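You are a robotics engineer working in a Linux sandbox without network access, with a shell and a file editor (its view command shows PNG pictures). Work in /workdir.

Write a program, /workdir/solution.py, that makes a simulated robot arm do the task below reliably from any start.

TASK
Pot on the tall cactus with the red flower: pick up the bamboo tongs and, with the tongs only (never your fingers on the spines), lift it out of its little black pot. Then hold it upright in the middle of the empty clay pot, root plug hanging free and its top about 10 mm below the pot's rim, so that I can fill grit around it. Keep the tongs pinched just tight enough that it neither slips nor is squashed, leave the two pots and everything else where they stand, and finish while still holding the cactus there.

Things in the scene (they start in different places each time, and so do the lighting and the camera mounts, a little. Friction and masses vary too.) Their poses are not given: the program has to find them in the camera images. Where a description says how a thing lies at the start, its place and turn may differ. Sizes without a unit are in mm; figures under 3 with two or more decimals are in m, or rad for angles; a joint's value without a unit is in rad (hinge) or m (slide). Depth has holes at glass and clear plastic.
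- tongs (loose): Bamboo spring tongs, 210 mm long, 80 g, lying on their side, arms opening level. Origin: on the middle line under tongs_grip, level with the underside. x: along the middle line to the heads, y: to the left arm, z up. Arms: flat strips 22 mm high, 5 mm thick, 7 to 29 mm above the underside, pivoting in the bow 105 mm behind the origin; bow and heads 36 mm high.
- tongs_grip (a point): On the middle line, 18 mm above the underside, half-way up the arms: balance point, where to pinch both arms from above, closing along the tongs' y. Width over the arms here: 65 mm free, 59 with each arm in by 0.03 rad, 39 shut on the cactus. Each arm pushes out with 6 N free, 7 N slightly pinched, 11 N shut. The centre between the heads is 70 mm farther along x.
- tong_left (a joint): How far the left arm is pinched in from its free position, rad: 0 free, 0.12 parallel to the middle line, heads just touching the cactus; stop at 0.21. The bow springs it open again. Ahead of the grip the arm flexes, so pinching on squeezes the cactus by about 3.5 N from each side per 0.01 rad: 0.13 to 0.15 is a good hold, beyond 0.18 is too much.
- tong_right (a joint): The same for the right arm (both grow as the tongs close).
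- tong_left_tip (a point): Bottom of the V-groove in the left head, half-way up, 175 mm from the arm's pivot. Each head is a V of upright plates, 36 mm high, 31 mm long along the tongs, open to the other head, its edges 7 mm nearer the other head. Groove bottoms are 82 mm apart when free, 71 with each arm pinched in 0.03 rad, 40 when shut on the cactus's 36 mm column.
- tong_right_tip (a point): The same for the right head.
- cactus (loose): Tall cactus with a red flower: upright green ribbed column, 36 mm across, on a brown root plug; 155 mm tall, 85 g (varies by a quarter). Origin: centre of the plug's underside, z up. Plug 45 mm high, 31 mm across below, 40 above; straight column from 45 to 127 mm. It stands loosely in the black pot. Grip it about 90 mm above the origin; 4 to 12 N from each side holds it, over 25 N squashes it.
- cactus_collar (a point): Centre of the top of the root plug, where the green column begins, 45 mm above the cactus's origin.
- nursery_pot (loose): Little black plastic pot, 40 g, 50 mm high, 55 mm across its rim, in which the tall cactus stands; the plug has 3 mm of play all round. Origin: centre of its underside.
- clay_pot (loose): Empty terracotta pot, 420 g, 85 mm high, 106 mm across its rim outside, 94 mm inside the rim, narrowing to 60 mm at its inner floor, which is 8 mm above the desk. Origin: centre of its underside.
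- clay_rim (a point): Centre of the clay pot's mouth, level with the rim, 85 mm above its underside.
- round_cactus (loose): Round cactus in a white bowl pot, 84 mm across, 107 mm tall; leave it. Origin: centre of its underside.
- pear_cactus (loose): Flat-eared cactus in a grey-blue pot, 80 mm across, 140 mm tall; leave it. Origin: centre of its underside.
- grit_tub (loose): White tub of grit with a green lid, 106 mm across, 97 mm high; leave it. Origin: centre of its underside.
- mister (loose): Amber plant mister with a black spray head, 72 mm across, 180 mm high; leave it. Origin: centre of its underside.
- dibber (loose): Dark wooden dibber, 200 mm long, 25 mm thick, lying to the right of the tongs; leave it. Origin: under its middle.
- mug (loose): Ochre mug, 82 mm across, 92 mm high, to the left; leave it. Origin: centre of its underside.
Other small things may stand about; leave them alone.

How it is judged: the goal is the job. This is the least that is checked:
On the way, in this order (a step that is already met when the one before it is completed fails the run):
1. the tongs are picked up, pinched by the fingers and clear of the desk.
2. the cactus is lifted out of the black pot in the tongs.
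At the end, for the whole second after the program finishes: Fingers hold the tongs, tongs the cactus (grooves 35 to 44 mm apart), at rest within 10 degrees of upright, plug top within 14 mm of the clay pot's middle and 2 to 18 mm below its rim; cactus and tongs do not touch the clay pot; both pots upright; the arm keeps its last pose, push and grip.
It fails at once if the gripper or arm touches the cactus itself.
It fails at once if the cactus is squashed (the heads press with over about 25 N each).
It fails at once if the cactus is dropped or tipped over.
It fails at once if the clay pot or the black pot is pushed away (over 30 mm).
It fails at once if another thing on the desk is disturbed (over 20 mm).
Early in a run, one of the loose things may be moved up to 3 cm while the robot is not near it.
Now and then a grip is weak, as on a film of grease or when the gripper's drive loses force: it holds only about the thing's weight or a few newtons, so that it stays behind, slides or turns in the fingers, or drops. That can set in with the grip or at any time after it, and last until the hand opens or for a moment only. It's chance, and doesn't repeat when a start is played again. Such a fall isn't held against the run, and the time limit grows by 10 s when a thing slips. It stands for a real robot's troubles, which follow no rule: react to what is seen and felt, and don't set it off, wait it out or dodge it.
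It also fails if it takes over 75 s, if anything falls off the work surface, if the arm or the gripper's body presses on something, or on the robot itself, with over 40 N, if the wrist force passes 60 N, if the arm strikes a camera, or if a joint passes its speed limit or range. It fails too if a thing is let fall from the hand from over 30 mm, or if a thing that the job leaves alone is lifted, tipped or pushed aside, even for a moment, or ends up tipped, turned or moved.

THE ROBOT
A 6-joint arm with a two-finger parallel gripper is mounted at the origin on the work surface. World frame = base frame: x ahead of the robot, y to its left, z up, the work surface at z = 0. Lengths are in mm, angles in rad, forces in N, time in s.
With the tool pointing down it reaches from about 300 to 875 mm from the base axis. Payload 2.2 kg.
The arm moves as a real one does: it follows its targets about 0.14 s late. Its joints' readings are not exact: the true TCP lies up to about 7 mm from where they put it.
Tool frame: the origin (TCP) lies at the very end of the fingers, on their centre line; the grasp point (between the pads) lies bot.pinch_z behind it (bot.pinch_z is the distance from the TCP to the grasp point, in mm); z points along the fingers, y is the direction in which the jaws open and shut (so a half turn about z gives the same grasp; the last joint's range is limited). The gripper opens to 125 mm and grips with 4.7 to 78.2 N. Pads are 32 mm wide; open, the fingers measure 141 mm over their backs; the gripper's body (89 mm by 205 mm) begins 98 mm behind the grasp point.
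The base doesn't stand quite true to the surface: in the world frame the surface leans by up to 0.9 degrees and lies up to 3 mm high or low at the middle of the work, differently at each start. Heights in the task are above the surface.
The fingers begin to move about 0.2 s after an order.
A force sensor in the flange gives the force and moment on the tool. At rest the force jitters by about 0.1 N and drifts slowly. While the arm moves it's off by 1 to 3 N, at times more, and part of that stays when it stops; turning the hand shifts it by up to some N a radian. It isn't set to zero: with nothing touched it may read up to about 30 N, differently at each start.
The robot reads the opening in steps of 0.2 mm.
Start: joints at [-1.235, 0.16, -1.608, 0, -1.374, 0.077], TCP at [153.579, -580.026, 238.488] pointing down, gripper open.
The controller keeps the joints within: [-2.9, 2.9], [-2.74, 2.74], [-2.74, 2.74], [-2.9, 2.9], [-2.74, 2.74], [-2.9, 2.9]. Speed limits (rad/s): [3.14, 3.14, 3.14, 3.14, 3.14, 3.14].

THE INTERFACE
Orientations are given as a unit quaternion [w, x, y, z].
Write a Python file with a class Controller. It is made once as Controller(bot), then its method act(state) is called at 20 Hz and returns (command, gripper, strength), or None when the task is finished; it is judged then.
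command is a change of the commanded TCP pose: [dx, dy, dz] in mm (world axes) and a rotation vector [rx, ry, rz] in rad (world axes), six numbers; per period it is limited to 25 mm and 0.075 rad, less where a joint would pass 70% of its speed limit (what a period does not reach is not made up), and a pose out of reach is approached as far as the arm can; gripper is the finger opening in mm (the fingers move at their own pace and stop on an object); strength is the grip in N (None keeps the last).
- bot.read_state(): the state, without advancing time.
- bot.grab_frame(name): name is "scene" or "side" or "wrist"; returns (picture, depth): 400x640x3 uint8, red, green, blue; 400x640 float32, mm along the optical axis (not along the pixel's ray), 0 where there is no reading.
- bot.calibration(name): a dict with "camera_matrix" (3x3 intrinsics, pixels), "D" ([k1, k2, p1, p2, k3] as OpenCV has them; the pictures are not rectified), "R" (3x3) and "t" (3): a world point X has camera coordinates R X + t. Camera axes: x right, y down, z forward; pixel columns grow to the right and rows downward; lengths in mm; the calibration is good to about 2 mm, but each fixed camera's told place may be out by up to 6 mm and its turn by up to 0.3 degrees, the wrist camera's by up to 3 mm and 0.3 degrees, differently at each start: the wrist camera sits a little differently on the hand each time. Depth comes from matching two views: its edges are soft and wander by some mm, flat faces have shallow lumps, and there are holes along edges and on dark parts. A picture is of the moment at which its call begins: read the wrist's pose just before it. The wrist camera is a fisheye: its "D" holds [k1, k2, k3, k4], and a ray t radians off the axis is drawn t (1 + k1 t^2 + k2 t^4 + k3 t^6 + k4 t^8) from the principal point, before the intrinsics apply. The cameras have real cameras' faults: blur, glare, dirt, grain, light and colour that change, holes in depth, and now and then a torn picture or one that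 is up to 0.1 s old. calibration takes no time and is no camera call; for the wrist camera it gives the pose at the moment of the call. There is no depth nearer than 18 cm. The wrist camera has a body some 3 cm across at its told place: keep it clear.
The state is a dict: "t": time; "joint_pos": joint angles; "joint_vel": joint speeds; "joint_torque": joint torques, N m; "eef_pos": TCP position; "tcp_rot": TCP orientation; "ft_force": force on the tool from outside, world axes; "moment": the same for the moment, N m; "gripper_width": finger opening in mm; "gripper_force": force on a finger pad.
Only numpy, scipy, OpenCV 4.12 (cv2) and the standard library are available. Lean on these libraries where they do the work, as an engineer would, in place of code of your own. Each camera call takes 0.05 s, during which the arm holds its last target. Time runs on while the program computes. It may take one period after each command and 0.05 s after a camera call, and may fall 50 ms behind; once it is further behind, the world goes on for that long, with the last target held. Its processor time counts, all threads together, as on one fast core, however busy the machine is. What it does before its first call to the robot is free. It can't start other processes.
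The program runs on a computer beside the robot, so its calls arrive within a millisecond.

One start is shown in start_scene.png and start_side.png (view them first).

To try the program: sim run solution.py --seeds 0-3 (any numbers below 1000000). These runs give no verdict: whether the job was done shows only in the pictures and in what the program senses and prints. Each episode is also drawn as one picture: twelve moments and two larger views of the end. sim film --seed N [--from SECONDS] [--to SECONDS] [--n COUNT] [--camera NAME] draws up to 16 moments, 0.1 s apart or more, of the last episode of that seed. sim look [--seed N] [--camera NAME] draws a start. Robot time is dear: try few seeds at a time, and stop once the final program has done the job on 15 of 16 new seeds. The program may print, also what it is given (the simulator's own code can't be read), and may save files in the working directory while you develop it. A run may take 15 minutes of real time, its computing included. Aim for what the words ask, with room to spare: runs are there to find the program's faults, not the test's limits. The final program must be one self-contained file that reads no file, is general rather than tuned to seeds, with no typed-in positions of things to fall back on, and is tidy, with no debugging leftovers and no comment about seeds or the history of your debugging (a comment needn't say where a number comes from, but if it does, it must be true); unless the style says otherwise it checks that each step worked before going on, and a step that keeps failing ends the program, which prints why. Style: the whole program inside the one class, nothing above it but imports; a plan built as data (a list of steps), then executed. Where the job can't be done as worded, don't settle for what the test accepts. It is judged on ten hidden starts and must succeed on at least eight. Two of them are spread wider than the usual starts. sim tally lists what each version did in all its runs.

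View /workdir/start_scene.png

View /workdir/start_side.png

```bash
cd /workdir; ls -la; sim --help; nproc; python3 -c "import cv2,scipy,numpy;print(cv2.__version__,scipy.__version__,numpy.__version__)"; python3 -c "import matplotlib"
```

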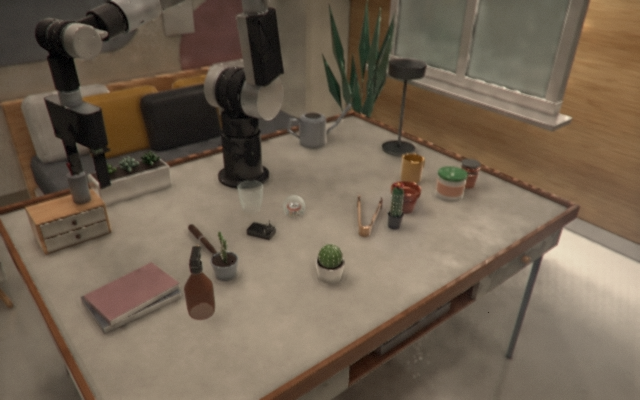

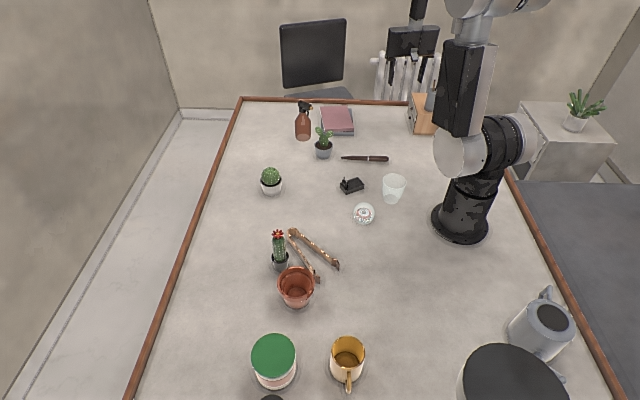

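```text
total 664
drwxr-xr-x  3 agent agent   4096 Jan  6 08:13 .
drwxr-xr-x 23 root  root    4096 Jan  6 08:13 ..
drwxr-xr-x  2 agent agent   4096 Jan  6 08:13 pics
-rw-r--r--  1 agent agent 343298 Jan  1  1970 start_scene.png
-rw-r--r--  1 agent agent 323559 Jan  1  1970 start_side.png
usage: sim [-h] {run,look,film,tally} ...

positional arguments:
  {run,look,film,tally}

options:
  -h, --help            show this help message and exit
4
4.12.0 1.16.1 2.3.5
Traceback (most recent call last):
  File "<string>", line 1, in <module>
    import matplotlib
ModuleNotFoundError: No module named 'matplotlib'
```

```bash
cd /workdir; for c in run look film tally; do sim $c --help; done; for s in 0 1 2 3 4 5; do sim look --seed $s --camera side; done; ls pics
```

```text
usage: sim run [-h] [--seeds SEEDS] [--film] program

positional arguments:
  program

options:
  -h, --help     show this help message and exit
  --seeds SEEDS
  --film
usage: sim look [-h] [--seed SEED] [--camera CAMERA]

options:
  -h, --help       show this help message and exit
  --seed SEED
  --camera CAMERA
usage: sim film [-h] [--seed SEED] [--from START] [--to STOP] [--n N]
                [--camera CAMERA]

options:
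  -h, --help       show this help message and exit
  --seed SEED
  --from START
  --to STOP
  --n N
  --camera CAMERA
usage: sim tally [-h] [program]

positional arguments:
  program

options:
  -h, --help  show this help message and exit
picture: /workdir/pics/look_1.png
picture: /workdir/pics/look_2.png
picture: /workdir/pics/look_3.png
picture: /workdir/pics/look_4.png
picture: /workdir/pics/look_5.png
picture: /workdir/pics/look_6.png
look_1.png
look_2.png
look_3.png
look_4.png
look_5.png
look_6.png
```

```bash
cd /workdir; python3 -c "
import cv2,numpy as np
I=[cv2.imread(f'pics/look_{i}.png') for i in range(1,7)]
print(I[0].shape)
cv2.imwrite('m.png',np.vstack([np.hstack(I[i:i+2]) for i in (0,2,4)]))"
```

View /workdir/m.png

```text
(400, 640, 3)
```

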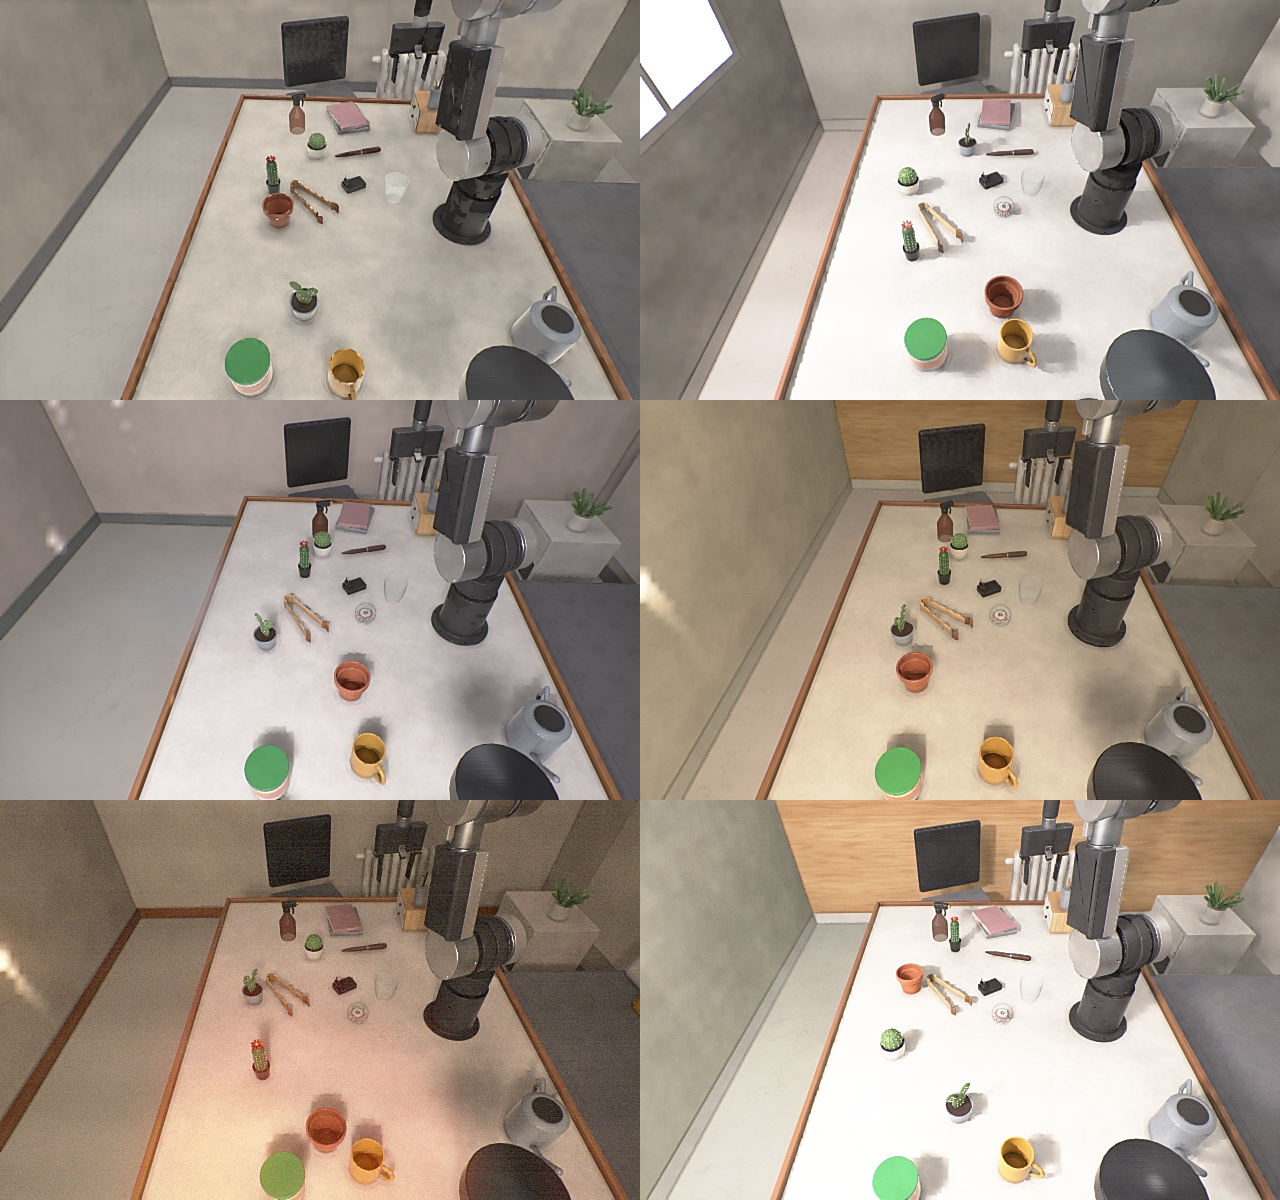

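```bash
cd /workdir; mkdir -p data; cat > probe.py <<'E'
import numpy as np, pickle, time
from scipy.spatial.transform import Rotation as Rot
class Controller:
    def __init__(s,bot):
        s.bot=bot; s.g=s.run(); s.rec=[]; s.log=[]
    def snap(s,n,tag):
        st=s.bot.read_state(); c=s.bot.calibration(n); im,d=s.bot.grab_frame(n)
        s.rec.append(dict(name=n,tag=tag,st=st,cal=c,im=im,d=d))
    def move(s,p,R,v=15):
        n=int(max(np.linalg.norm(p-s.p)/v,(R*s.R.inv()).magnitude()/0.045,4)*1.5)
        dp=p-s.p; dr=(R*s.R.inv()).as_rotvec()
        u=np.linspace(0,1,n+1); u=np.diff(u*u*(3-2*u))
        for k in u: yield (np.r_[dp*k,dr*k],125,None)
        s.p=p;s.R=R
        for k in range(8): yield (np.zeros(6),125,None)
    def run(s):
        st=s.bot.read_state(); print(st, s.bot.pinch_z)
        s.p=np.array(st['eef_pos']); s.R=Rot.from_quat(st['tcp_rot'],scalar_first=True)
        print(s.R.as_matrix())
        for n in ('scene','side','wrist'): s.snap(n,'start'); print(s.bot.calibration(n))
        R0=s.R
        yield from s.move(s.p+[0,0,100],s.R)
        R1=Rot.from_rotvec([0,0,1.312])*R0
        for p in ([480,-200,330],[480,0,330],[480,200,330],[480,0,200]):
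            yield from s.move(np.array(p,float),R1)
            s.snap('wrist','v'); st=s.bot.read_state(); print(st['t'],st['eef_pos'],st['joint_pos'],st['ft_force'])
        for n in ('scene','side'): s.snap(n,'end')
        pickle.dump((s.rec,s.log),open('data/p%d.pkl'%int(time.time()*1000),'wb'))
    def act(s,st):
        s.log.append(st)
        return next(s.g,None)
E
sim run probe.py --seeds 0-1; ls data
```

```text
seed 0: ran (9.85 s)
  peaks (forces smoothed over 0.04 s; joint_speed as a share of its limit): {'wrist_N': 3.02, 'joint_speed': 0.19}
  printed:
    {'t': 0.0, 'joint_pos': array([-1.23523874,  0.16011341, -1.6181203 ,  0.00245878, -1.37361747,
            0.07663037]), 'joint_vel': array([ 0.00123636, -0.00015924, -0.00248337, -0.00056517, -0.00302705,
           -0.00024078]), 'joint_torque': array([-1.62455843e-01, -4.35802090e+01,  3.03765589e+01, -1.83578867e+00,
           -3.60812252e-02,  2.75779897e-03]), 'eef_pos': array([ 152.80184387, -574.8049539 ,  232.84940315]), 'tcp_rot': array([-0.00381578,  0.7923166 , -0.6100874 , -0.00363307]), 'ft_force': array([  5.56015574,  10.27993238, -17.19294329]), 'moment': array([ 0.35547162, -0.02118531,  0.1028593 ]), 'gripper_force': 0.0, 'gripper_width': 124.96000000000001} 11.5
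    [[ 0.25556032 -0.96679249 -0.00110117]
     [-0.96673703 -0.2555576   0.0104796 ]
     [-0.01041301 -0.00161363 -0.99994448]]
    {'camera_matrix': array([[507.11111111,   0.        , 324.72222222],
           [  0.        , 507.11111111, 212.83333333],
           [  0.        ,   0.        ,   1.        ]]), 'D': array([-0.0007,  0.    ,  0.    ,  0.    ,  0.    ]), 'R': array([[ 0.65534769,  0.75527617,  0.0087924 ],
           [ 0.39470921, -0.33251525, -0.85652685],
           [-0.64399071,  0.56479334, -0.51602756]]), 't': array([-320.85318033, -121.88650321, 1964.63770945])}
    {'camera_matrix': array([[361.48333333,   0.        , 319.04166667],
           [  0.        , 361.06666667, 198.56666667],
           [  0.        ,   0.        ,   1.        ]]), 'D': array([-0.05472,  0.0615 ,  0.0004 ,  0.00075, -0.02051]), 'R': array([[-0.99890577, -0.04415143,  0.01542448],
           [-0.04230484,  0.71240918, -0.70048801],
           [ 0.01993901, -0.70037405, -0.71349746]]), 't': array([ 494.02970024,   83.76646741, 1260.24184225])}
    {'camera_matrix': array([[180.91111111,   0.        , 319.76111111],
           [  0.        , 161.01111111, 203.8       ],
           [  0.        ,   0.        ,   1.        ]]), 'D': array([-0.01477, -0.03108,  0.00975, -0.00104]), 'R': array([[-0.96709237, -0.25441736, -0.00204017],
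           [-0.2458231 ,  0.93229624,  0.26532005],
           [-0.06559998,  0.25709051, -0.96415824]]), 't': array([ 21.2444558 , 539.50301667, 600.89783932])}
    3.95 [ 480.38535765 -205.64913802  335.70302587] [-3.16378807e-01 -5.83968740e-02 -1.65468055e+00 -8.00872418e-05
     -1.54551425e+00 -3.15469166e-01] [ -3.84109867   5.55627331 -18.00995222]
    5.4 [480.98408808  -5.3113469  336.1224059 ] [ 8.46928257e-02 -1.64109119e-01 -1.75091147e+00 -7.50684119e-05
     -1.55343152e+00  8.48466051e-02] [ -3.70143945   5.89937725 -17.74923952]
    6.85 [480.63300021 194.12639206 335.49043518] [ 4.72691073e-01 -6.83873964e-02 -1.66459282e+00 -8.83746828e-05
     -1.54606363e+00  4.73652564e-01] [ -3.49402043   6.0820949  -17.72941891]
    8.45 [481.24608     -4.87464109 206.26919783] [ 8.55965036e-02 -1.16893707e-01 -1.95015062e+00 -1.30302142e-04
     -1.30714033e+00  8.48668348e-02] [ -3.87448446   6.21134821 -16.39828295]
seed 1: ran (9.8 s)
  peaks (forces smoothed over 0.04 s; joint_speed as a share of its limit): {'wrist_N': 3.33, 'joint_speed': 0.19}
  printed:
    {'t': 0.0, 'joint_pos': array([-1.23537098,  0.16647498, -1.60787709,  0.00230964, -1.373836  ,
            0.07671287]), 'joint_vel': array([ 0.00050873,  0.00027929, -0.00180116,  0.00067617,  0.00366683,
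            0.00149064]), 'joint_torque': array([ 4.60731454e-01, -3.97100681e+01,  3.40532972e+01, -1.74710838e+00,
            8.32562347e-02,  6.58694089e-03]), 'eef_pos': array([ 154.12362247, -579.00964517,  234.49667081]), 'tcp_rot': array([-0.00275244,  0.79226784, -0.61016352, -0.00214003]), 'ft_force': array([  1.41849472, -10.09012175,  -4.44125641]), 'moment': array([ 0.02852644, -0.00637513,  0.03203242]), 'gripper_force': 0.0, 'gripper_width': 124.96000000000001} 11.5
    [[ 2.55391810e-01 -9.66837640e-01 -3.20721383e-05]
     [-9.66814079e-01 -2.55385818e-01  6.97287717e-03]
     [-6.74983088e-03 -1.74980793e-03 -9.99975689e-01]]
    {'camera_matrix': array([[507.11111111,   0.        , 324.72222222],
           [  0.        , 507.11111111, 212.83333333],
           [  0.        ,   0.        ,   1.        ]]), 'D': array([-0.0007,  0.    ,  0.    ,  0.    ,  0.    ]), 'R': array([[ 6.63440429e-01,  7.48228907e-01, -5.47631232e-04],
           [ 3.69321849e-01, -3.28107058e-01, -8.69452201e-01],
           [-6.50728952e-01,  5.76627489e-01, -4.94016771e-01]]), 't': array([-330.20274349, -116.26472757, 1959.28749812])}
    {'camera_matrix': array([[361.48333333,   0.        , 319.04166667],
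           [  0.        , 361.06666667, 198.56666667],
           [  0.        ,   0.        ,   1.        ]]), 'D': array([-0.05472,  0.0615 ,  0.0004 ,  0.00075, -0.02051]), 'R': array([[-0.99995117, -0.00956086, -0.00249832],
           [-0.00504646,  0.71142922, -0.70273964],
           [ 0.00849617, -0.70269272, -0.71144273]]), 't': array([ 493.74218774,   55.59987332, 1284.52919726])}
    {'camera_matrix': array([[180.91111111,   0.        , 319.76111111],
           [  0.        , 161.01111111, 203.8       ],
           [  0.        ,   0.        ,   1.        ]]), 'D': array([-0.01477, -0.03108,  0.00975, -0.00104]), 'R': array([[-0.96712683, -0.25428483, -0.0022181 ],
           [-0.24598461,  0.93327563,  0.26170245],
           [-0.06447686,  0.25364508, -0.96514605]]), 't': array([ 21.5736051 , 544.77305145, 601.77737348])}
    3.9 [ 479.0734243  -201.44825465  334.03453889] [-3.09431941e-01 -6.53748853e-02 -1.66440792e+00 -1.13208339e-04
     -1.54278042e+00 -3.08484712e-01] [ 2.7634015  -3.03981558 -4.89478326]
    5.35 [479.67740136  -1.09432535 334.51585621] [ 9.37028484e-02 -1.67470419e-01 -1.75681012e+00 -5.31792062e-05
     -1.55083430e+00  9.38291979e-02] [ 3.44950434 -3.25211939 -4.07370659]
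    6.8 [479.27000603 198.45950865 333.85815267] [ 4.81092008e-01 -6.73670524e-02 -1.66658412e+00  2.57816499e-04
     -1.54298682e+00  4.82046024e-01] [ 3.42030871 -3.43513382 -4.88386275]
    8.4 [479.92414524  -0.56403438 204.60509327] [ 9.46119357e-02 -1.19258543e-01 -1.95543821e+00  1.30813419e-04
     -1.30415314e+00  9.38435384e-02] [ 3.36135426 -3.16745158 -3.73230417]
seed 0 drawn, picture: /workdir/pics/film_2_0.png
seed 1 drawn, picture: /workdir/pics/film_2_1.png
2 run
p1799223326873.pkl
p1799223327081.pkl
```

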